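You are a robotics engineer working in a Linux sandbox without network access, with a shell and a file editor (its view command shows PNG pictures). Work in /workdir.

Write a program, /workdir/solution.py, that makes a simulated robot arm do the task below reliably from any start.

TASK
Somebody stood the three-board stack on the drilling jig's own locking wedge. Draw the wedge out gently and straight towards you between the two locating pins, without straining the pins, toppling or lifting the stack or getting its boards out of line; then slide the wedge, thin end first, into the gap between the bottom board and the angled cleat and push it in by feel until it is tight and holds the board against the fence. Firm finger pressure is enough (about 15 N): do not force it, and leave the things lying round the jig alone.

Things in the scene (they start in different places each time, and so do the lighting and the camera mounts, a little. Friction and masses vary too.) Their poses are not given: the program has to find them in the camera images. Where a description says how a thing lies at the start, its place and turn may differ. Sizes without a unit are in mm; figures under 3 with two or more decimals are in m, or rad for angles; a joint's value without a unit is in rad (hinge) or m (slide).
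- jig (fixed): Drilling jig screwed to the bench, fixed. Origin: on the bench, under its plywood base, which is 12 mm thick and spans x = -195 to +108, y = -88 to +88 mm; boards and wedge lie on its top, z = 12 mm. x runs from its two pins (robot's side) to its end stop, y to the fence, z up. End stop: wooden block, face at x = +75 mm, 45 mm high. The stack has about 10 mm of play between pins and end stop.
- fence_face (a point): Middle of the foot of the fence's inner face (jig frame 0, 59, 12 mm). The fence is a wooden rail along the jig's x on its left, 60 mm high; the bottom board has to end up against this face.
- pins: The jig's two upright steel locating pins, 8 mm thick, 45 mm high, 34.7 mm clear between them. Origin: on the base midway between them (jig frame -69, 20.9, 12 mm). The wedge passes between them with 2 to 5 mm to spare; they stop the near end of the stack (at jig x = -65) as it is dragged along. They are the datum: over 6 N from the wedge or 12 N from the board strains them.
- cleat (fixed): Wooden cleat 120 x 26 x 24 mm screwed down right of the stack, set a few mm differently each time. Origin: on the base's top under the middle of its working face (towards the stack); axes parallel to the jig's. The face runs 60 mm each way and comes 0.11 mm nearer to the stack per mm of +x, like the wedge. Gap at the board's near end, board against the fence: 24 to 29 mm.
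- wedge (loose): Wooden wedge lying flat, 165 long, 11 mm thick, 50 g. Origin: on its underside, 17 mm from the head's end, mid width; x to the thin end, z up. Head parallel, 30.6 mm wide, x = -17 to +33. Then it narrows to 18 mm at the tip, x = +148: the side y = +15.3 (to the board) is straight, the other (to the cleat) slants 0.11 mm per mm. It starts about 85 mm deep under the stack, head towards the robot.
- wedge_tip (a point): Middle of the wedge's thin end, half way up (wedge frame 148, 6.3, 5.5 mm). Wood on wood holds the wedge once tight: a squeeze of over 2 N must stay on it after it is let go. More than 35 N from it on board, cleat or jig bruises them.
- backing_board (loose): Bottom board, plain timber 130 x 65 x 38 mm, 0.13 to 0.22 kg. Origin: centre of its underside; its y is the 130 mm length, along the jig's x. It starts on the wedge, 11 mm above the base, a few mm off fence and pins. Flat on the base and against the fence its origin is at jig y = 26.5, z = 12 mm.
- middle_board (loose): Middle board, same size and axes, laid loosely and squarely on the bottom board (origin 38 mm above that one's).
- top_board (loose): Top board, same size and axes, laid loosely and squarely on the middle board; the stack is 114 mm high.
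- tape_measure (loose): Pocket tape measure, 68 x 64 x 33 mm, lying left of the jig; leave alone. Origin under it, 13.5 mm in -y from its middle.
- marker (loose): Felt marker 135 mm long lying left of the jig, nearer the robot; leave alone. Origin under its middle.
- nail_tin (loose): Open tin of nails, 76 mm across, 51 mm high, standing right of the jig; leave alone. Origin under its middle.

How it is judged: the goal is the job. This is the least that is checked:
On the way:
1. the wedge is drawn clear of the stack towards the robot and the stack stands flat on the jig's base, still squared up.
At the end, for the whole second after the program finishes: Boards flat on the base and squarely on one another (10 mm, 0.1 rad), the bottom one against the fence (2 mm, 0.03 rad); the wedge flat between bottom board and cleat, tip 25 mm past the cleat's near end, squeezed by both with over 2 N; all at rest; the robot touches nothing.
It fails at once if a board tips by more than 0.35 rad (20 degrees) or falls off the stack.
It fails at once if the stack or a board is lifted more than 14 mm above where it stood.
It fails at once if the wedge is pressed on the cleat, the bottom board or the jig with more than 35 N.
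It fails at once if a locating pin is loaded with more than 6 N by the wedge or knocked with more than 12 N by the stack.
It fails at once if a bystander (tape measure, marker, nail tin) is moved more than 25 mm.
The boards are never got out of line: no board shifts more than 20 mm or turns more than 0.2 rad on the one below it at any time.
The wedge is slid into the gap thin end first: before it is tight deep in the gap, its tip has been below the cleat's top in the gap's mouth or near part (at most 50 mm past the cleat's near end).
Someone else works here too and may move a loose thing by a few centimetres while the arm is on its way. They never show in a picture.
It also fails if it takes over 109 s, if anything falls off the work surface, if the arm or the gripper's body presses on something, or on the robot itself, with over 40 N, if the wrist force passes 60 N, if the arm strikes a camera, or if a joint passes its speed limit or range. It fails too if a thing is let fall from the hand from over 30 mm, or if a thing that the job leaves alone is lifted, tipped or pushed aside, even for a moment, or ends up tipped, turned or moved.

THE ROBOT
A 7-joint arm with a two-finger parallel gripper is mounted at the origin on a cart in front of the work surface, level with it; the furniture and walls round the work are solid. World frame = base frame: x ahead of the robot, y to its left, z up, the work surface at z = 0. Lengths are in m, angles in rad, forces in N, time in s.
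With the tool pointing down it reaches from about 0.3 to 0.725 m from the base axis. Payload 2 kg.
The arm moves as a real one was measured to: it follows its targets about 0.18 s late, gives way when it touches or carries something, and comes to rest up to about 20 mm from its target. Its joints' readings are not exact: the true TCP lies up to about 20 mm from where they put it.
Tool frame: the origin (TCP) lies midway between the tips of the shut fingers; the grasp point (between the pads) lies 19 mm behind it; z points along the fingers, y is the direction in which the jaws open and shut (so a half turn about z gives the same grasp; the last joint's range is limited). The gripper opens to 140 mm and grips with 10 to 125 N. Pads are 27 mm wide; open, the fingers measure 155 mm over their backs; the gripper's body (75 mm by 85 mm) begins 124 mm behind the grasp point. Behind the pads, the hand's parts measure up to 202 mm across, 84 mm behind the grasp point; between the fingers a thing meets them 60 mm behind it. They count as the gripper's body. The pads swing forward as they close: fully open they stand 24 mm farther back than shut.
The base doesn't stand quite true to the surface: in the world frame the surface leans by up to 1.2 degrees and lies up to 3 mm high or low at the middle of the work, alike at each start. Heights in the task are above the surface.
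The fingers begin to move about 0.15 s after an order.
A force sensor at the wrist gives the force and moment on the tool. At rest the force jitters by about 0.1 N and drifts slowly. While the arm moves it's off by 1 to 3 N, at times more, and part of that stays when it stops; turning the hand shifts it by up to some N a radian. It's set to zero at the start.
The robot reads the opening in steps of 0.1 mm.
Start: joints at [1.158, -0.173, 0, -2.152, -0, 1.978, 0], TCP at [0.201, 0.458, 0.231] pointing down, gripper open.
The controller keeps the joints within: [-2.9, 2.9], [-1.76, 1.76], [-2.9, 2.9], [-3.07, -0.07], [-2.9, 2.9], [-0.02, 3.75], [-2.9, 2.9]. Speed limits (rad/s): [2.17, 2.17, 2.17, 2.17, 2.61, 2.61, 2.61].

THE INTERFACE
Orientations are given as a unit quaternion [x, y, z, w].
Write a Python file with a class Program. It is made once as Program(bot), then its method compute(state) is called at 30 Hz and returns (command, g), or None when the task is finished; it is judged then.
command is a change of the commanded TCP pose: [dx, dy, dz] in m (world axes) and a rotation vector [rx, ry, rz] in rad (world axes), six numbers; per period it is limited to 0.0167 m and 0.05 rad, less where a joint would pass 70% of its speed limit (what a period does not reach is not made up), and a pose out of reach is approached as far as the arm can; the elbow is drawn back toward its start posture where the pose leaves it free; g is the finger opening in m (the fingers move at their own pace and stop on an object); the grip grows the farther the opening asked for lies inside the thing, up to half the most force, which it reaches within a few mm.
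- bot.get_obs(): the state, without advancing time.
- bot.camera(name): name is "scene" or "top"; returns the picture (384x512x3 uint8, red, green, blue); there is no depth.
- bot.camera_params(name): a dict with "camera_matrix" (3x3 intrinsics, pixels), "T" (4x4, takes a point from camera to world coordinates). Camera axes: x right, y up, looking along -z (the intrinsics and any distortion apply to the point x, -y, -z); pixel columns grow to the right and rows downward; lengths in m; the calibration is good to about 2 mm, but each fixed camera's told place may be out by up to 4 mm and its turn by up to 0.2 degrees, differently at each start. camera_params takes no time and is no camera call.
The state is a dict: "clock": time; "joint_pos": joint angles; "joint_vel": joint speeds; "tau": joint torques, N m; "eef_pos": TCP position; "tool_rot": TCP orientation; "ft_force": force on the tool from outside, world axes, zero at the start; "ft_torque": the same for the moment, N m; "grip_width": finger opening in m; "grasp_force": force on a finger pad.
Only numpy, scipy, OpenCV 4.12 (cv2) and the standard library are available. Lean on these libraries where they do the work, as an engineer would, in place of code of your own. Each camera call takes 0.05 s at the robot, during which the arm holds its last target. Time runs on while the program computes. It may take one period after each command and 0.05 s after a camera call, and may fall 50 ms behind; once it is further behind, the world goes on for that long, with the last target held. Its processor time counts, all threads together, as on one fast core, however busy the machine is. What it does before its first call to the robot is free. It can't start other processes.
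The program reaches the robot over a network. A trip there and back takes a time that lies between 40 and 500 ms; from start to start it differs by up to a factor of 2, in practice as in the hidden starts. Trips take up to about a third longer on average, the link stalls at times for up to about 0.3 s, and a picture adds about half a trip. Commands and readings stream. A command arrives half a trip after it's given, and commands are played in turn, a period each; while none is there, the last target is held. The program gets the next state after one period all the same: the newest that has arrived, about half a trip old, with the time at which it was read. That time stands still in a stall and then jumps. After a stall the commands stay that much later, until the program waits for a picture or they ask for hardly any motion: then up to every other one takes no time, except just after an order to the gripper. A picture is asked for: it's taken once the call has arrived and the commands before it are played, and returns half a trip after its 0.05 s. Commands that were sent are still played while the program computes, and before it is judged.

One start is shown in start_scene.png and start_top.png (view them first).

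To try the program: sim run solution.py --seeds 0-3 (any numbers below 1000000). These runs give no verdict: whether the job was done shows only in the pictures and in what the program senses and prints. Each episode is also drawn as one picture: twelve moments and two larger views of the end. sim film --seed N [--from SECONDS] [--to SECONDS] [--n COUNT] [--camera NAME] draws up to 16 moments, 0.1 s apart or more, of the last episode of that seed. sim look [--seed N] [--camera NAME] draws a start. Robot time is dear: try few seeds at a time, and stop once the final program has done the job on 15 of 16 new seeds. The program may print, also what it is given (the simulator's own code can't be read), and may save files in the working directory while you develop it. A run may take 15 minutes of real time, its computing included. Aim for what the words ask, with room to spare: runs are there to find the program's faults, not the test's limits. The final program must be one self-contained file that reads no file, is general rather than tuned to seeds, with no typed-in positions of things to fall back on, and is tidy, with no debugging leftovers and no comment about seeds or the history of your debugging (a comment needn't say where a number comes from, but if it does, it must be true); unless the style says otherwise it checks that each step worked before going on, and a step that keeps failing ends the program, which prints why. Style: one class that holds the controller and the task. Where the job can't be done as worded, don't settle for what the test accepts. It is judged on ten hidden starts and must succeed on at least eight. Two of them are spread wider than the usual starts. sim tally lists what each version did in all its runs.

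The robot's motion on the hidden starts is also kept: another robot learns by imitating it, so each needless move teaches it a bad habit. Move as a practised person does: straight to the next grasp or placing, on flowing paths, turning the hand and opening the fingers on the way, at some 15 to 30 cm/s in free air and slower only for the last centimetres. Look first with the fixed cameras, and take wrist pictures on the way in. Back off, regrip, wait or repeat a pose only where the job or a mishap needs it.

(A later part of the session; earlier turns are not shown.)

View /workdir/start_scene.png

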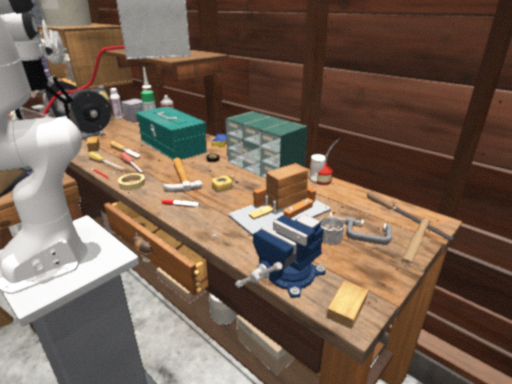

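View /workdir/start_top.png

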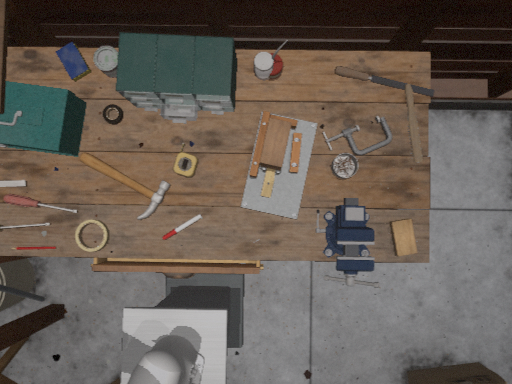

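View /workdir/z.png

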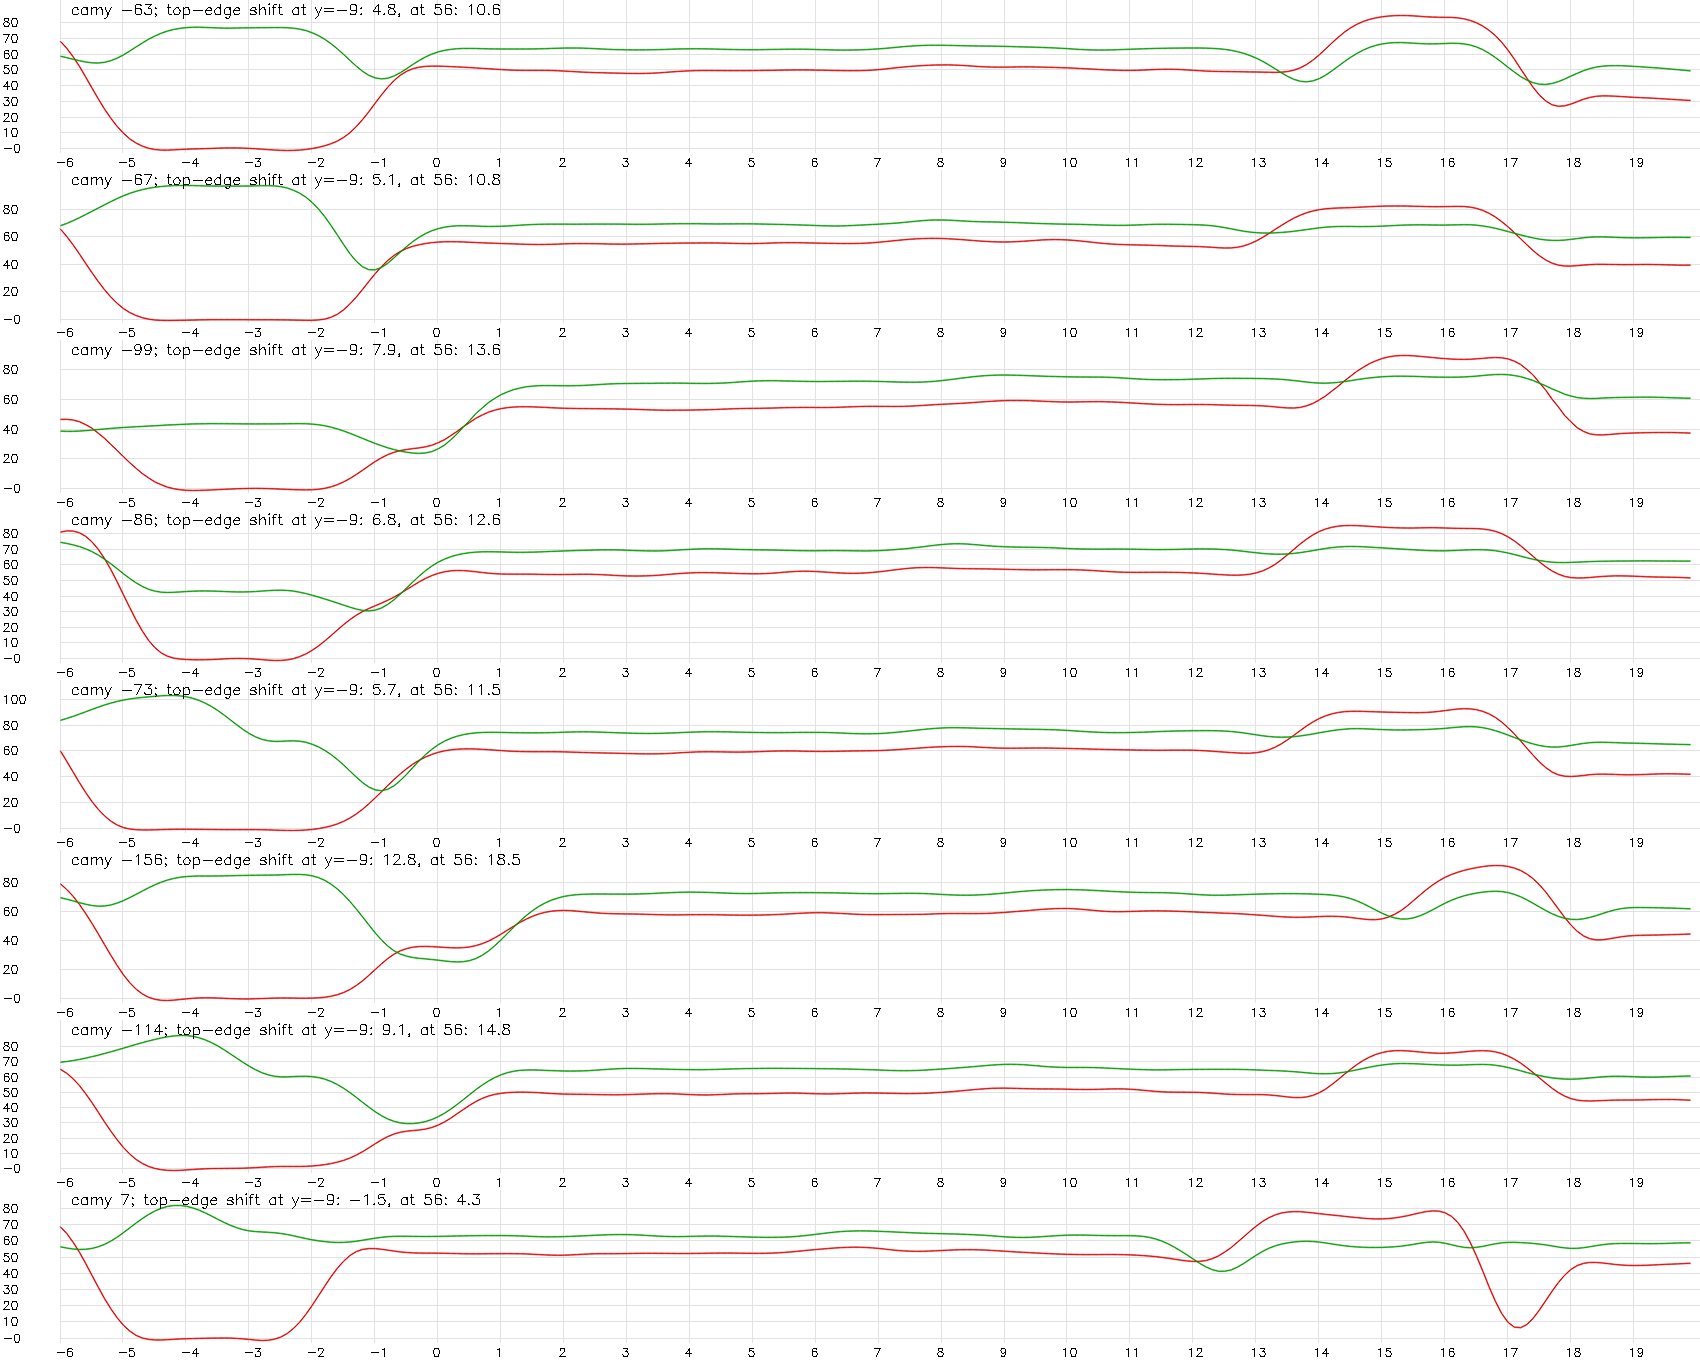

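```bash
cd /workdir; cat > solution.py <<'E'
"""Draw the locking wedge from under a stack of boards and lock the stack with it.

The fixed cameras locate the jig, its parts and the fingers by fitting their outlines. All
moves are planned in the jig's frame. A servo cancels the arm's joint friction and lets the
hand give way to the wrist forces along chosen axes.
"""
from collections import deque

import cv2
import numpy as np
from scipy.interpolate import BSpline
from scipy.spatial.transform import Rotation

DT = 1 / 30
MM = 1e-3


def prism(outline, z0, z1):
    """Corners of an upright prism given in mm, the lower ring first."""
    return np.array([[x, y, z] for z in (z0, z1) for x, y in outline]) * MM


def block(x0, x1, y0, y1, z0, z1):
    return prism([(x0, y0), (x1, y0), (x1, y1), (x0, y1)], z0, z1)


# Shapes, with heights in the jig's frame. A part's pose is (x, y, yaw) or (x, y, yaw, lift).
BASE = block(-195, 108, -88, 88, 0, 12)
FENCE = block(-97, 97, 59, 81, 12, 72)
END_STOP = block(75, 95, -27, 59, 12, 57)
CLEAT = block(-60, 60, -26, 0, 12, 36)
STACK = block(-65, 65, -32.5, 32.5, 12, 126)
WEDGE = prism([(-17, -15.3), (33, -15.3), (148, -2.7), (148, 15.3), (-17, 15.3)], 12, 23)
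BASE_TOP, FENCE_Y, PIN_X, PINS_Y = 12 * MM, 59 * MM, -69 * MM, 20.9 * MM
BOARD_LENGTH, BOARD_WIDTH, CLEAT_LENGTH = 130 * MM, 65 * MM, 120 * MM
HEAD_WIDTH, TIP_WIDTH, TIP_X, WEDGE_HEIGHT, TAPER = 30.6 * MM, 18 * MM, 148 * MM, 11 * MM, 0.11
TIP = np.array([TIP_X, 6.3 * MM, 0])
BENCH_LEAN = Rotation.from_rotvec([0.008, -0.003, 0]).as_matrix()

# The arm: link geometry (a, d, alpha), impedance in the joints and at the flange, friction.
LINKS = [(0, 0.333, 0), (0, 0, -np.pi / 2), (0, 0.316, np.pi / 2), (0.0825, 0, np.pi / 2),
         (-0.0825, 0.384, -np.pi / 2), (0, 0, np.pi / 2), (0.088, 0, np.pi / 2)]
FLANGE, TOOL = 0.107, 0.3509
JOINT_STIFFNESS = np.diag([40, 30, 50, 25, 35, 25, 10])
FLANGE_STIFFNESS = np.diag([400, 400, 400, 15, 15, 15])
JOINT_FRICTION = np.array([0.8, 0.95, 0.7, 0.8, 0.62, 0.7, 0.4])
ELBOW_RETURN = 0.7
SENSOR_ARM = 0.35

# Servo settings along the jig's axes (x, y, z, roll, pitch, yaw): how fast a position error
# is taken out (1/s), and how fast the hand gives way to a load (m/s per N, rad/s per N m).
LOOSE = (np.zeros(6), np.zeros(6))
EXACT = (np.full(6, 1.6), np.zeros(6))
CENTRING = (np.array([1, 0, 1, 1, 1, 0.5]), np.array([0, 0.002, 0.001, 0, 0, 0.03]))
GUIDED = (np.array([1.2, 1.4, 1.2, 1.5, 1.5, 1.4]), np.array([0, 0.002, 0.0015, 0, 0, 0.03]))
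SEATING = (np.array([0, 0, 0, 1.2, 1.2, 0]), np.array([0, 0.0035, 0.0015, 0, 0, 0.06]))
LOAD_SLACK = np.array([0, 0.3, 0.5, 0, 0, 0.03])

GRIP_X = 3 * MM           # where along the wedge the pads take it
PAD_CLEARANCE = 3 * MM    # finger tips above the wedge's underside
OPEN = 56 * MM
DRAWN_TIP_X = -83 * MM    # the tip is clear of the pins here
PUSH = 15.0


def turn(yaw):
    c, s = np.cos(yaw), np.sin(yaw)
    return np.array([[c, -s, 0], [s, c, 0], [0, 0, 1]])


def place(points, pose):
    return points @ turn(pose[2]).T + [pose[0], pose[1], pose[3] if len(pose) > 3 else 0]


def on_bench(points, pose):
    """Jig frame to world, for the jig's pose (x, y, yaw, z)."""
    return points @ (BENCH_LEAN @ turn(pose[2])).T + [pose[0], pose[1], pose[3]]


def smoothstep(u):
    u = np.clip(u, 0, 1)
    return u * u * (3 - 2 * u)


def dead_zone(value, width):
    return value - np.clip(value, -width, width)


def jacobians(q):
    """World Jacobians of the TCP and of the flange."""
    frame, origins, axes = np.eye(4), [], []
    for (a, d, alpha), angle in zip(LINKS, q):
        ca, sa, c, s = np.cos(alpha), np.sin(alpha), np.cos(angle), np.sin(angle)
        frame = frame @ [[c, -s, 0, a], [s * ca, c * ca, -sa, -d * sa],
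                         [s * sa, c * sa, ca, d * ca], [0, 0, 0, 1]]
        origins.append(frame[:3, 3])
        axes.append(frame[:3, 2])
    origins, axes = np.array(origins), np.array(axes)
    return [np.c_[np.cross(axes, origins[-1] + length * axes[-1] - origins), axes].T
            for length in (TOOL, FLANGE)]


def finger_tips(opening):
    """The last 30 mm of both fingers in the tool frame; they swing back as they open."""
    setback = 100 * (1 - np.sqrt(1 - (opening / MM / 200 - 0.049) ** 2))
    half = opening / MM / 2
    return [np.array([[x, side * (half + y * thickness), -setback - up]
                      for up, thickness in ((0, 7.5), (30, 10))
                      for x in (-13.5, 13.5) for y in (0, 1)]) * MM for side in (-1, 1)]


def project(camera, points):
    local = (points - camera["T"][:3, 3]) @ camera["T"][:3, :3] * [1, -1, -1]
    return (local @ camera["camera_matrix"].T)[..., :2] / local[..., 2:]


def sample(image, uv, method=cv2.INTER_LINEAR):
    return cv2.remap(image, uv.astype(np.float32), None, method, borderMode=cv2.BORDER_REPLICATE)


def woodiness(image, pixels):
    """Red minus blue, balanced so that the grey base reads zero in light and shade alike."""
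    x, y = np.meshgrid(np.linspace(-0.18, 0.09, 20), np.linspace(-0.078, -0.066, 3))
    strip = sample(image, pixels(np.stack([x, y, 0 * x + BASE_TOP], -1)))
    return image[..., 0] - image[..., 2] * np.median(strip[..., 0] / (strip[..., 2] + 0.1))


def silhouette(body, pixels, covers=(), keep=None):
    """Points on a convex body's outline: body points, outward image normals, and the width
    in pixels of the side face seen there. Points behind the pixel sets `covers` are left out."""
    uv, ring_size = pixels(body), len(body) // 2
    ring = cv2.convexHull(uv.astype(np.float32), returnPoints=False).ravel()
    weights, normals = [], []
    for a, b in zip(ring, np.roll(ring, -1)):
        length = np.linalg.norm(uv[b] - uv[a])
        along = np.linspace(1.2, length - 1.2, int(length / 1.2) if length > 2.4 else 0) / length
        corner = np.eye(len(body))
        weights.append(np.outer(1 - along, corner[a]) + np.outer(along, corner[b]))
        normals.append(np.tile((uv[b] - uv[a])[::-1] * [1, -1] / length, (len(along), 1)))
    weights, normals = np.vstack(weights), np.vstack(normals)
    points = weights @ body
    spots = pixels(points)
    side = np.sum((spots - pixels(weights @ np.tile(body[ring_size:], (2, 1)))) * normals, 1)
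    seen = np.ones(len(points), bool) if keep is None else keep(points)
    for cover in covers:
        hull = cv2.convexHull(cover.astype(np.float32))
        seen &= [cv2.pointPolygonTest(hull, tuple(spot), True) < -1.5 for spot in spots]
    return points[seen], normals[seen], side[seen]


def find_edges(signal, uv, normals, side, reach):
    """Offset and height of the steepest fall of `signal` along each normal. A side face is
    about half as bright as the top, so where it is narrow the fall has two steps."""
    steps = np.arange(-reach - 1, reach + 1.01, 0.25)
    rays = steps[:, None] * normals[:, None]
    inner = uv - np.where(side < 3.5, side, 0)[:, None] * normals
    profile = sum(sample(signal, (start + k * normals[:, ::-1] * [1, -1])[:, None] + rays, cv2.INTER_CUBIC)
                  for start in (uv, inner) for k in (-0.7, 0, 0.7)) / 6
    fall = profile[:, :-6] - profile[:, 6:]
    peak = fall[:, 1:-1].argmax(1) + 1
    a, b, c = (fall[np.arange(len(fall)), peak + k] for k in (-1, 0, 1))
    offset = steps[peak + 3] + 0.25 * np.clip(0.5 * (a - c) / np.minimum(a - 2 * b + c, -1e-6), -1, 1)
    return offset, np.where((b >= a) & (b >= c), b, 0)


def fit_outlines(views, guess, spread, reaches=(3, 2, 1.5)):
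    """Robust fit of parameters x, expected within `spread` of `guess`, to edges in pictures.

    A view is (signal, pixels(points, x), outline(x)). Returns x and each view's count of
    outline points that lie on an edge.
    """
    x, spread = np.array(guess, float), np.array(spread)
    for reach in reaches:
        slopes, misses, owners = [np.zeros((0, len(x)))], [[]], [[]]
        for index, (signal, pixels, outline) in enumerate(views):
            points, normals, side = outline(x)
            if len(points) == 0:
                continue
            uv = pixels(points, x)
            offset, height = find_edges(signal, uv, normals, side, reach)
            slope = np.stack([np.sum((pixels(points, x + 0.01 * step) - uv) * normals, 1) / 0.01
                              for step in np.diag(spread)], 1)
            found = height > 10
            slopes.append(slope[found])
            misses.append(offset[found])
            owners.append(np.full(found.sum(), index))
        slope, miss, owner = np.vstack(slopes), np.concatenate(misses), np.concatenate(owners)
        step = np.zeros(len(x))
        for scale in reach * np.array([1, 0.6, 0.4, 0.35]):
            weight = 11 / (1 + ((miss - slope @ step) / scale) ** 2) ** 2
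            step = np.linalg.solve(slope.T @ (slope * weight[:, None]) + np.eye(len(x)),
                                   slope.T @ (weight * miss) + (guess - x) / spread)
        x += step * spread
    on_edge = np.abs(miss - slope @ step) < 0.6
    return x, [int(np.sum(on_edge & (owner == index))) for index in range(len(views))]


def edge_contrast(signal, uv, normals, shifts):
    """Summed fall of `signal` across an outline, for each of its image shifts."""
    spots = uv + shifts[:, None]
    return np.sum(sample(signal, spots - normals) - sample(signal, spots + 1.3 * normals), 1)


def search_jig(image, camera):
    """Rough pose of the jig: a template of grey base and wooden parts, matched over the bench."""
    cell, half, middle = 4 * MM, 48, -43.5 * MM
    xs, ys = np.arange(0.15, 1.0, cell), np.arange(-0.7, 0.35, cell)
    x, y = np.meshgrid(xs, ys, indexing="ij")
    warmth = np.clip((image[..., 0] - image[..., 2]) / (image.sum(2) + 20), 0, 0.12)
    bench = sample(warmth, project(camera, np.stack([x, y, 0 * x + BASE_TOP], -1)))
    grid = np.stack(np.meshgrid(*[np.arange(-half, half + 1) * cell] * 2, indexing="ij"), -1)
    best, pose = -np.inf, None
    for yaw in np.radians(np.arange(-75, 46, 3)):
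        u, v = np.moveaxis(grid @ turn(yaw)[:2, :2] + [middle, 0], -1, 0) / MM

        def area(x0, x1, y0, y1):
            return (u > x0) & (u < x1) & (v > y0) & (v < y1)

        grey = area(-195, 108, -88, 88) & ~(area(-97, 97, 59, 90) | area(-65, 95, -6, 60)
                                            | area(-145, -60, 5, 35) | area(-60, 60, -52, -26))
        rest = area(-215, 128, -108, 108) & ~grey
        template = (rest / rest.sum() - grey / grey.sum()).astype(np.float32)
        _, score, _, (j, i) = cv2.minMaxLoc(cv2.matchTemplate(bench, template, cv2.TM_CCORR))
        if score > best:
            best = score
            pose = [xs[i + half] - middle * np.cos(yaw), ys[j + half] - middle * np.sin(yaw), yaw, 0]
    return np.array(pose)


class Program:
    """The task is a generator that sets the planned hand pose once a period; servo() follows it."""

    def __init__(self, bot):
        self.bot = bot
        self.cameras = {name: bot.camera_params(name) for name in ("top", "scene")}
        self.state = bot.get_obs()
        self.opening = self.state["grip_width"]

        self.jig = self.cleat = self.stack = self.wedge = None
        self.scene_shift = np.zeros(2)    # pixels by which the scene camera disagrees with the top one
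        self.axes = np.eye(3)             # the jig's frame in the arm's own readings
        self.origin = np.zeros(3)
        self.held = None                  # the wedge's pose relative to the hand

        self.plan = None                  # x, y, z and a rotation vector from "straight down"
        self.history = deque(maxlen=20)
        self.mode = LOOSE
        self.trim = np.zeros(6)
        self.friction_sign = np.zeros(7)
        self.load, self.load_zero = np.zeros(6), np.zeros(6)
        self.press = 0.0                  # wanted force between wedge and base
        self.sent = (self.state["eef_pos"].copy(), Rotation.from_quat(self.state["tool_rot"]))
        self.steps = self.task()

    def compute(self, state):
        self.fresh = state["clock"] > self.state["clock"]
        self.state = state
        self.feel()
        try:
            next(self.steps)
        except StopIteration:
            return None
        except RuntimeError as reason:
            print(f"Stopped: {reason}")
            return None
        return self.servo(), self.opening

    # ---------------------------------------------------------------- the task

    def task(self):
        self.survey()
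        yield from self.approach()
        yield from self.grip_wedge()
        yield from self.draw_wedge()
        yield from self.enter_gap()
        yield from self.push_tight()
        yield from self.let_go()
        self.check_result()

    def survey(self):
        """Find the jig and its parts."""
        camera = self.cameras["top"]
        for _ in range(3):
            image = self.picture("top")
            rough = search_jig(image, camera)

            def pixels(points, pose=rough):
                return project(camera, on_bench(points, pose))

            wood = woodiness(image, pixels)
            self.jig, (on_base,) = fit_outlines(
                [(-wood, pixels, lambda pose: self.base_outline(lambda p: pixels(p, pose)))],
                rough, [0.01, 0.01, 0.05, 0.003])
            self.cleat, on_cleat = self.fit_part(wood, CLEAT, [0, -0.025, np.arctan(TAPER)],
                                                 [0.005, 0.005, 0.001], reaches=(4, 2, 1.5))
            if on_base > 120 and on_cleat > 40 and self.find_buried_wedge(wood):
                break
        else:
            raise RuntimeError("the jig, its cleat and the wedge were not found in the top picture")
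        self.axes, self.origin = BENCH_LEAN @ turn(self.jig[2]), self.jig[[0, 1, 3]]
        self.plan = self.hand()

    def viewing_pose(self):
        """Just short of the wedge's head, leaning back so that the top camera sees the fingers."""
        spot = place(np.array([-25 * MM, 0, BASE_TOP + 38 * MM]), self.wedge)
        world = on_bench(spot, self.jig)
        outward = np.r_[world[:2], 0] / np.linalg.norm(world[:2])
        ray = world - self.cameras["top"]["T"][:3, 3]
        lean = np.radians(16) + np.arctan2(ray @ outward, -ray[2])
        return np.r_[spot, lean * np.cross(outward, [0, 0, 1]) @ self.axes + [0, 0, self.wedge[2]]]

    def approach(self):
        goal = self.viewing_pose()
        over = goal + [-0.02, 0.06, 0.12, 0, 0, 0]
        midway = (self.plan + over) / 2 + [0.03, 0, 0, 0, 0, 0]
        self.opening = OPEN
        yield from self.move([midway, over, goal], 0.28, ramp=0.7)
        yield from self.settle()

    def grip_wedge(self):
        for attempt in range(3):
            if attempt:
                self.opening, self.mode = OPEN, EXACT
                yield from self.pause(0.5)
                yield from self.move([self.plan + [0, 0, 0.03, 0, 0, 0], self.viewing_pose()], 0.08)
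                yield from self.settle()
            if not self.sight_fingers_and_wedge():
                problem = "the fingers and the wedge were not both seen"
                continue
            spot = place(np.array([GRIP_X, 0, BASE_TOP + PAD_CLEARANCE]), self.wedge)
            goal = np.r_[spot, 0, 0, self.wedge[2]]
            self.mode = EXACT
            self.zero_load()
            above = [goal + [0, 0, height, 0, 0, 0] for height in (0.03, 0.015)]
            yield from self.move([*above, goal], 0.07, ramp=0.5, until=lambda: self.load[2] > 4)
            yield from self.settle(goal)
            if self.load[2] > 2.5:
                if self.hand()[2] > goal[2] + 5 * MM:
                    problem = "the fingers landed on something"
                    continue
                goal[2] = self.hand()[2] + PAD_CLEARANCE
                yield from self.move([goal], 0.02)
                yield from self.settle(goal)
            yield from self.close_fingers()
            if abs(self.state["grip_width"] - HEAD_WIDTH) < 3 * MM and self.state["grasp_force"] > 15:
                self.replan_from_here()
                self.held = np.array([self.wedge[0] - self.plan[0], 0, 0])
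                return
            problem = "the fingers did not close on the wedge's head"
        raise RuntimeError(problem)

    def close_fingers(self):
        """Close slowly over the last millimetres while the hand centres itself on the wedge."""
        self.zero_load()
        self.mode = CENTRING
        for opening in np.r_[np.linspace(OPEN, 0.038, 6), np.linspace(0.038, 0.028, 20),
                             np.linspace(0.028, 0.02, 5)]:
            self.opening = opening
            yield
        yield from self.pause(1.0, until=lambda: self.state["grasp_force"] > 30)

    def draw_wedge(self):
        """Straight out between the pins, then across to the mouth of the gap."""
        self.mode = GUIDED
        clear = self.plan.copy()
        clear[0] = PIN_X - 5 * MM - TIP_X - self.held[0]

        def snagged():
            return self.load[0] > 12 or abs(self.load[1]) > 4.5

        yield from self.move([clear], 0.028, ramp=0.7, until=snagged, end_speed=0.028)
        if snagged():
            raise RuntimeError("the wedge snags on its way out")
        mouth = self.hand_for_tip(DRAWN_TIP_X, self.cleat_y(self.cleat_start()) + TIP_WIDTH / 2 + 2 * MM)
        mouth[2] += 1.5 * MM
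        corner = np.r_[mouth[0] - 2 * MM, clear[1], mouth[2:]]
        yield from self.move([corner, corner, mouth], 0.07, start_speed=0.028)
        yield from self.settle()

    def enter_gap(self):
        """Slide the tip in between the board's corner and the cleat's."""
        self.sight_gap()
        self.zero_load()
        board = place(np.array([-BOARD_LENGTH / 2, -BOARD_WIDTH / 2, 0]), self.stack)
        tip_y = (board[1] + self.cleat_y(self.cleat_start())) / 2
        for _ in range(4):
            lined_up = self.hand_for_tip(DRAWN_TIP_X + 5 * MM, tip_y)
            inside = self.hand_for_tip(self.cleat_start() + 12 * MM, tip_y + 0.5 * MM)

            def blocked():
                return self.load[0] < -5

            yield from self.move([lined_up, lined_up, inside], 0.02, until=blocked, end_speed=0.02)
            if not blocked():
                return
            raise RuntimeError("blocked")

    def push_tight(self):
        """Follow the cleat until the wedge stops under finger pressure."""
        self.mode, self.press = SEATING, 1.5
        speed, track = 0.02, deque(maxlen=12)
        for _ in range(int(12 / DT)):
            force = -self.load[0]
            speed += np.clip(np.clip(0.005 * (PUSH + 0.5 - force), -0.02, 0.035) - speed, -0.01, 0.001)
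            self.plan[0] += speed * DT
            if self.fresh:
                track.append(self.hand()[0])
            if force > PUSH - 1 and np.ptp(track) < 0.3 * MM:
                return
            yield
        raise RuntimeError("the wedge does not come tight")

    def let_go(self):
        """Ease the push off, open, and lift away."""
        self.press = 0.0
        eased = np.r_[self.hand()[0] + 8 * MM, self.plan[1:]]
        yield from self.move([eased], 0.08, ramp=0.3)
        self.opening, self.mode = OPEN, LOOSE
        yield from self.pause(1.5, until=lambda: self.state["grip_width"] > HEAD_WIDTH + 8 * MM)
        self.wedge = self.held_wedge()
        away = np.r_[-0.2, self.plan[1], 0.11, self.plan[3:]]
        yield from self.move([self.plan + [-0.01, 0, 0.05, 0, 0, 0], away], 0.2)
        yield from self.settle()

    def check_result(self):
        wood = self.wood("top")
        self.wedge, on_wedge = self.fit_part(wood, WEDGE, self.wedge, [0.01, 0.005, 0.03],
                                             [(STACK, self.stack), (CLEAT, self.cleat)])
        print("done", self.wedge, on_wedge)

    # ---------------------------------------------------------------- geometry in the jig's frame

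    def cleat_start(self):
        return self.cleat[0] - CLEAT_LENGTH / 2

    def cleat_y(self, x):
        return self.cleat[1] + TAPER * (x - self.cleat[0])

    def held_wedge(self):
        hand = self.hand()
        return np.r_[place(np.r_[self.held[:2], 0], hand[[0, 1, 5]])[:2], hand[5] + self.held[2]]

    def hand_for_tip(self, x, y):
        """The planned pose, moved so that the held wedge lies along the jig with its tip at x, y."""
        yaw = -self.held[2]
        spot = [x, y] - (turn(yaw) @ place(TIP, self.held))[:2]
        return np.r_[spot, self.plan[2:5], yaw]

    # ---------------------------------------------------------------- seeing

    def picture(self, name):
        return self.bot.camera(name).astype(np.float32)

    def pixels(self, name, points):
        shift = self.scene_shift if name == "scene" else 0
        return project(self.cameras[name], on_bench(points, self.jig)) + shift

    def wood(self, name, image=None):
        return woodiness(self.picture(name) if image is None else image, lambda p: self.pixels(name, p))

    @staticmethod
    def base_outline(pixels, covers=()):
        points, normals, side = silhouette(BASE, pixels, [pixels(body) for body in (FENCE, *covers)])
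        return points, normals, 0 * side

    def fit_part(self, wood, body, guess, spread, neighbours=(), keep=None, name="top", reaches=(3, 2, 1.5)):
        """A wooden part's pose, from the stretches of its outline that do not border on `neighbours`."""
        covers = [self.pixels(name, place(*neighbour)) for neighbour in neighbours]

        def pixels(points, pose):
            return self.pixels(name, place(points, pose))

        def outline(pose):
            return silhouette(body, lambda p: pixels(p, pose), covers, keep)

        pose, (count,) = fit_outlines([(wood, pixels, outline)], np.array(guess, float), spread, reaches)
        return pose, count

    def fit_stack(self, wood, lift, neighbours):
        guess = [0, FENCE_Y - BOARD_WIDTH / 2 - 2 * MM, 0, lift]
        fixed = [(FENCE, (0, 0, 0)), (END_STOP, (0, 0, 0))]
        self.stack, count = self.fit_part(wood, STACK, guess, [0.005, 0.004, 0.04, 1e-6], fixed + neighbours)
        return count > 20

    def find_buried_wedge(self, wood):
        """The wedge as it lies between the pins, however deep under the stack."""
        xs = np.arange(-0.2, -0.085, 2 * MM)
        heads = np.array([[[x - 17 * MM + dx, PINS_Y + dy, BASE_TOP + WEDGE_HEIGHT]
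                           for dx in (4 * MM, -4 * MM) for dy in (-8 * MM, 0, 8 * MM)] for x in xs])
        rise = sample(wood, self.pixels("top", heads)) @ [1, 1, 1, -1, -1, -1]
        guess = [xs[rise.argmax()], PINS_Y, 0]
        stack_seen = self.fit_stack(wood, WEDGE_HEIGHT, [(WEDGE, guess)])
        wedge, count = self.fit_part(wood, WEDGE, guess, [0.005, 0.005, 0.05], [(STACK, self.stack)])
        if stack_seen and count > 20:
            self.wedge = wedge
        return stack_seen and count > 20

    def sight_fingers_and_wedge(self):
        """Look at the wedge afresh, and correct the arm's readings by where the fingers really are."""
        images = {name: self.picture(name) for name in ("top", "scene")}
        self.state = self.bot.get_obs()
        if not self.find_buried_wedge(self.wood("top", images["top"])):
            return False

        def shifted(points, shift):
            return self.pixels("scene", points) + shift

        covers = (END_STOP, place(STACK, self.stack))
        shift, (on_base,) = fit_outlines(
            [(-self.wood("scene", images["scene"]), shifted,
              lambda s: self.base_outline(lambda p: shifted(p, s), covers))], np.zeros(2), [3, 3], (5, 2.5, 1.5))
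        if on_base < 50:
            return False
        self.scene_shift = self.scene_shift + shift

        error = self.finger_error(images)
        if error is None:
            return False
        self.origin = self.origin - self.axes @ error
        self.plan[:3] += error
        self.replan_from_here()
        return True

    def finger_error(self, images):
        """How far the black finger tips are from where the arm's readings put them, or None."""
        tcp = self.hand()[:3]
        tool = self.axes.T @ Rotation.from_quat(self.state["tool_rot"]).as_matrix()
        fingers = finger_tips(self.state["grip_width"])
        trials = np.stack(np.meshgrid(*[np.arange(-28, 29, 2.5) * MM] * 3), -1).reshape(-1, 3)
        score, views = -np.sum(trials ** 2, 1) / 0.012 ** 2, []
        for name, image in images.items():
            def pixels(points, error, name=name):
                return self.pixels(name, points @ tool.T + tcp + error)

            def outline(error, pixels=pixels):
                parts = [silhouette(finger, lambda p: pixels(p, error), [pixels(other, error)],
                                    lambda p: p[:, 2] > finger[:, 2].min() + 2 * MM)
                         for finger, other in (fingers, fingers[::-1])]
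                points, normals, side = map(np.concatenate, zip(*parts))
                return points, normals, 0 * side

            brightness, none = image.mean(2), np.zeros(3)
            points, normals, _ = outline(none)
            score += edge_contrast(-np.log(np.minimum(brightness, 110) + 10), pixels(points, none), normals,
                                   pixels(none, trials) - pixels(none, none))
            views.append((-brightness, pixels, outline))
        error, counts = fit_outlines(views, trials[score.argmax()], [0.004] * 3, (1.5, 1.5, 1.2))
        self.counts = counts
        return error if min(counts) >= 8 else None

    def sight_gap(self):
        """Check that the stack has come down, and measure the board and the wedge in the hand."""
        wood = self.wood("top")
        self.state = self.bot.get_obs()
        expected = self.held_wedge()
        if not self.fit_stack(wood, 0, []):
            raise RuntimeError("the stack does not stand square on the base")
        wedge, count = self.fit_part(wood, WEDGE, expected, [0.003, 0.004, 0.02],
                                     keep=lambda p: p[:, 0] > 0.07)
        if count < 20:
            raise RuntimeError("the wedge is not seen in the hand")
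        hand = self.hand()
        self.held = np.r_[(np.r_[wedge[:2] - hand[:2], 0] @ turn(hand[5]))[:2], wedge[2] - hand[5]]
        self.wedge = wedge

    # ---------------------------------------------------------------- moving and feeling

    def hand(self):
        """The hand's measured pose, in the same terms as the plan."""
        tool = self.axes.T @ Rotation.from_quat(self.state["tool_rot"]).as_matrix()
        return np.r_[(self.state["eef_pos"] - self.origin) @ self.axes,
                     Rotation.from_matrix(tool * [1, -1, -1]).as_rotvec()]

    def raw_load(self):
        """Force and moment on the hand along the jig's axes. The sideways force is taken from
        the moment, which the arm's own motion disturbs far less."""
        force, moment = self.state["ft_force"] @ self.axes, self.state["ft_torque"] @ self.axes
        return np.r_[force[0], moment[0] / SENSOR_ARM, force[2], moment]

    def feel(self):
        self.load += 0.5 * (self.raw_load() - self.load_zero - self.load)

    def zero_load(self):
        self.load_zero, self.load = self.raw_load(), np.zeros(6)

    def replan_from_here(self):
        """Take the resting hand's pose as the plan, without changing the command."""
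        here = self.hand()
        self.trim += self.plan - here
        self.plan = here
        self.history.clear()

    def move(self, waypoints, speed, ramp=0.4, until=None, start_speed=0.0, end_speed=0.0):
        """Follow a spline from the planned pose past the waypoints, ending on the last one."""
        points = np.array([self.plan, *waypoints])
        degree = min(3, len(points) - 1)
        knots = np.r_[[0] * degree, np.linspace(0, 1, len(points) - degree + 1), [1] * degree]
        path = BSpline(knots, points, degree)(np.linspace(0, 1, 200))
        way = np.r_[0, np.cumsum(np.linalg.norm(np.diff(path, axis=0) * [1, 1, 1, 0.15, 0.15, 0.15], axis=1))]
        duration = max((way[-1] + ramp * (speed - (start_speed + end_speed) / 2)) / speed, 1.5 * ramp)
        t = np.arange(DT / 2, duration, DT)
        rise, fall = smoothstep(t / ramp), smoothstep((duration - t) / ramp)
        travel = np.cumsum(speed * rise * fall + start_speed * (1 - rise) + end_speed * (1 - fall))
        for s in travel / travel[-1] * way[-1]:
            if until and until():
                return
            self.plan = np.array([np.interp(s, way, column) for column in path.T])
            yield

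    def pause(self, seconds, until=None):
        for _ in range(round(seconds / DT)):
            if until and until():
                return
            yield

    def settle(self, goal=None):
        """Wait for the lagging arm to arrive."""
        def arrived():
            speed = np.linalg.norm(jacobians(self.state["joint_pos"])[0][:3] @ self.state["joint_vel"])
            miss = np.abs(self.hand() - self.plan)
            return speed < 0.012 and miss[:3].max() < 0.015 if goal is None else np.all(
                miss < [0.003, 0.001, 0.001, 0.015, 0.015, 0.008])

        yield from self.pause(0.2)
        yield from self.pause(1.2, until=arrived)

    def servo(self):
        """The command that takes the soft, sticky arm along the plan."""
        hold, give = self.mode
        velocity = (self.plan - self.history[-1]) / DT if self.history else np.zeros(6)
        self.history.append(self.plan.copy())

        # The readings are late by an unknown time: compare them with the nearest recent plan.
        misses = np.array(self.history)[:max(1, len(self.history) - 6)] - self.hand()
        if len(misses) > 1:
            fine = np.linspace(0, len(misses) - 1, 60)
            misses = np.array([np.interp(fine, np.arange(len(misses)), column) for column in misses.T]).T
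        miss = misses[np.linalg.norm(misses * [1, 1, 1, 0.15, 0.15, 0.15], axis=1).argmin()]
        miss = np.clip(dead_zone(miss, np.repeat([0.15 * MM, 0.001], 3)), *np.outer([-1, 1], np.repeat([0.006, 0.03], 3)))
        surplus = dead_zone(self.load - [0, 0, self.press, 0, 0, 0], LOAD_SLACK)
        correction = (hold * miss + give * surplus) * self.fresh
        self.trim += correction * DT

        q = self.state["joint_pos"]
        tcp, flange = jacobians(q)
        tcp = np.kron(np.eye(2), self.axes.T) @ tcp
        inverse = np.linalg.pinv(tcp)
        elbow = (np.eye(7) - inverse @ tcp)[:, 2] * -ELBOW_RETURN * q[2]
        joint_speeds = inverse @ (velocity + correction) + elbow
        self.friction_sign = np.clip(self.friction_sign + np.clip(joint_speeds * DT / 0.0015, -0.4, 0.4), -1, 1)
        yielding = tcp @ np.linalg.inv(JOINT_STIFFNESS + flange.T @ FLANGE_STIFFNESS @ flange)
        offset = yielding @ (JOINT_FRICTION * self.friction_sign)
        if give.any():
            # A push or pull along the jig would also twist the hand aside.
            offset[1:] -= (yielding @ tcp[0])[1:] * self.load[0]

        target = self.plan + self.trim + offset
        position = self.origin + self.axes @ target[:3]
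        rotation = Rotation.from_matrix(self.axes @ Rotation.from_rotvec(target[3:]).as_matrix() * [1, -1, -1])
        shift, twist = position - self.sent[0], (rotation * self.sent[1].inv()).as_rotvec()
        shift *= min(1, 0.015 / (np.linalg.norm(shift) + 1e-12))
        twist *= min(1, 0.04 / (np.linalg.norm(twist) + 1e-12))
        self.sent = (self.sent[0] + shift, Rotation.from_rotvec(twist) * self.sent[1])
        return np.r_[shift, twist]
E
cat > t1.py <<'E'
import pickle,glob,time,numpy as np,cv2
import solution as S
np.set_printoptions(suppress=True,precision=2,linewidth=170)
class Bot:
    def __init__(s,d): s.d=d
    def camera(s,n): return s.d[n]
    def camera_params(s,n): return s.d[n+'_p']
    def get_obs(s): return s.d['obs']
def draw(P,d,name,err):
    tool=P.axes.T@S.Rotation.from_quat(d['obs']['tool_rot']).as_matrix();tcp=P.hand()[:3]
    u0=P.pixels(name,tcp).astype(int)-[22,25]
    im=cv2.resize(d[name][u0[1]:u0[1]+44,u0[0]:u0[0]+44,::-1],None,fx=10,fy=10,interpolation=cv2.INTER_CUBIC)
    for f in S.finger_tips(d['obs']['grip_width']):
        h=cv2.convexHull(((P.pixels(name,f@tool.T+tcp+err)-u0+.5)*10).astype('i4'));cv2.polylines(im,[h],True,(0,255,0))
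    return im
if __name__=='__main__':
  rows=[]
  for f in sorted(glob.glob('data/e1_*')):
    D=pickle.load(open(f,'rb'));a=[];b=[]
    for d in D['pics'][1:]:
        bot=Bot(D['pics'][0]);P=S.Program(bot);t=time.time();P.survey();t1=time.time();o=P.origin.copy();bot.d=d
        ok=P.sight_fingers_and_wedge();print(d['tag'],ok,(o-P.origin)@P.axes*1e3,getattr(P,'counts',0),P.scene_shift,P.hand()*1e3,P.wedge*1e3,round(t1-t,2),round(time.time()-t1,2))
        a.append(draw(P,d,'top',0));b.append(draw(P,d,'scene',0))
    rows+=[cv2.hconcat(a),cv2.hconcat(b)]
  cv2.imwrite('z.png',cv2.vconcat(rows))
E
python t1.py
```

View /workdir/z.png

```text
t0 False [0. 0. 0.] 0 [0. 0.] [-149.89   14.99   57.06  -28.7     6.06    9.55] [-126.74   21.09   -8.77] 1.1 0.04
t20 True [-6.85  1.84 -1.47] [20, 19] [-0.26  0.83] [-153.92   20.24   49.94  -15.64 -330.72   31.91] [-126.76   21.09   -8.4 ] 0.7 1.44
t20b True [-7.17  1.7  -0.26] [23, 15] [-0.35  0.82] [-164.23  -38.39   41.87  -13.6  -331.85   10.02] [-126.72   21.11   -9.2 ] 0.11 0.2
touch True [-5.77  1.31  1.22] [18, 15] [-0.21  0.78] [-169.07  -44.2    18.38  -26.72 -374.65   37.99] [-126.74   21.08   -8.41] 0.12 0.37
t0 False [0. 0. 0.] 0 [0. 0.] [-151.87   21.1    56.84   -9.72   16.51  -34.76] [-126.31   19.2     0.2 ] 0.5 0.01
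t20 True [-10.84  10.    -3.27] [15, 25] [1.91 0.37] [-158.24   30.37   48.95  -13.87 -327.11  -30.81] [-126.3    19.14    1.4 ] 0.31 1.27
t20b True [-10.06  11.19  -3.29] [16, 16] [1.94 0.37] [-175.53  -26.14   45.46  -12.85 -342.2   -30.5 ] [-126.35   19.11    3.73] 0.15 0.19
touch True [-11.82  11.4    4.14] [17, 10] [1.96 0.38] [-179.99  -24.46   23.85    3.76 -341.93  -33.  ] [-126.32   19.17    2.75] 0.14 0.14
```

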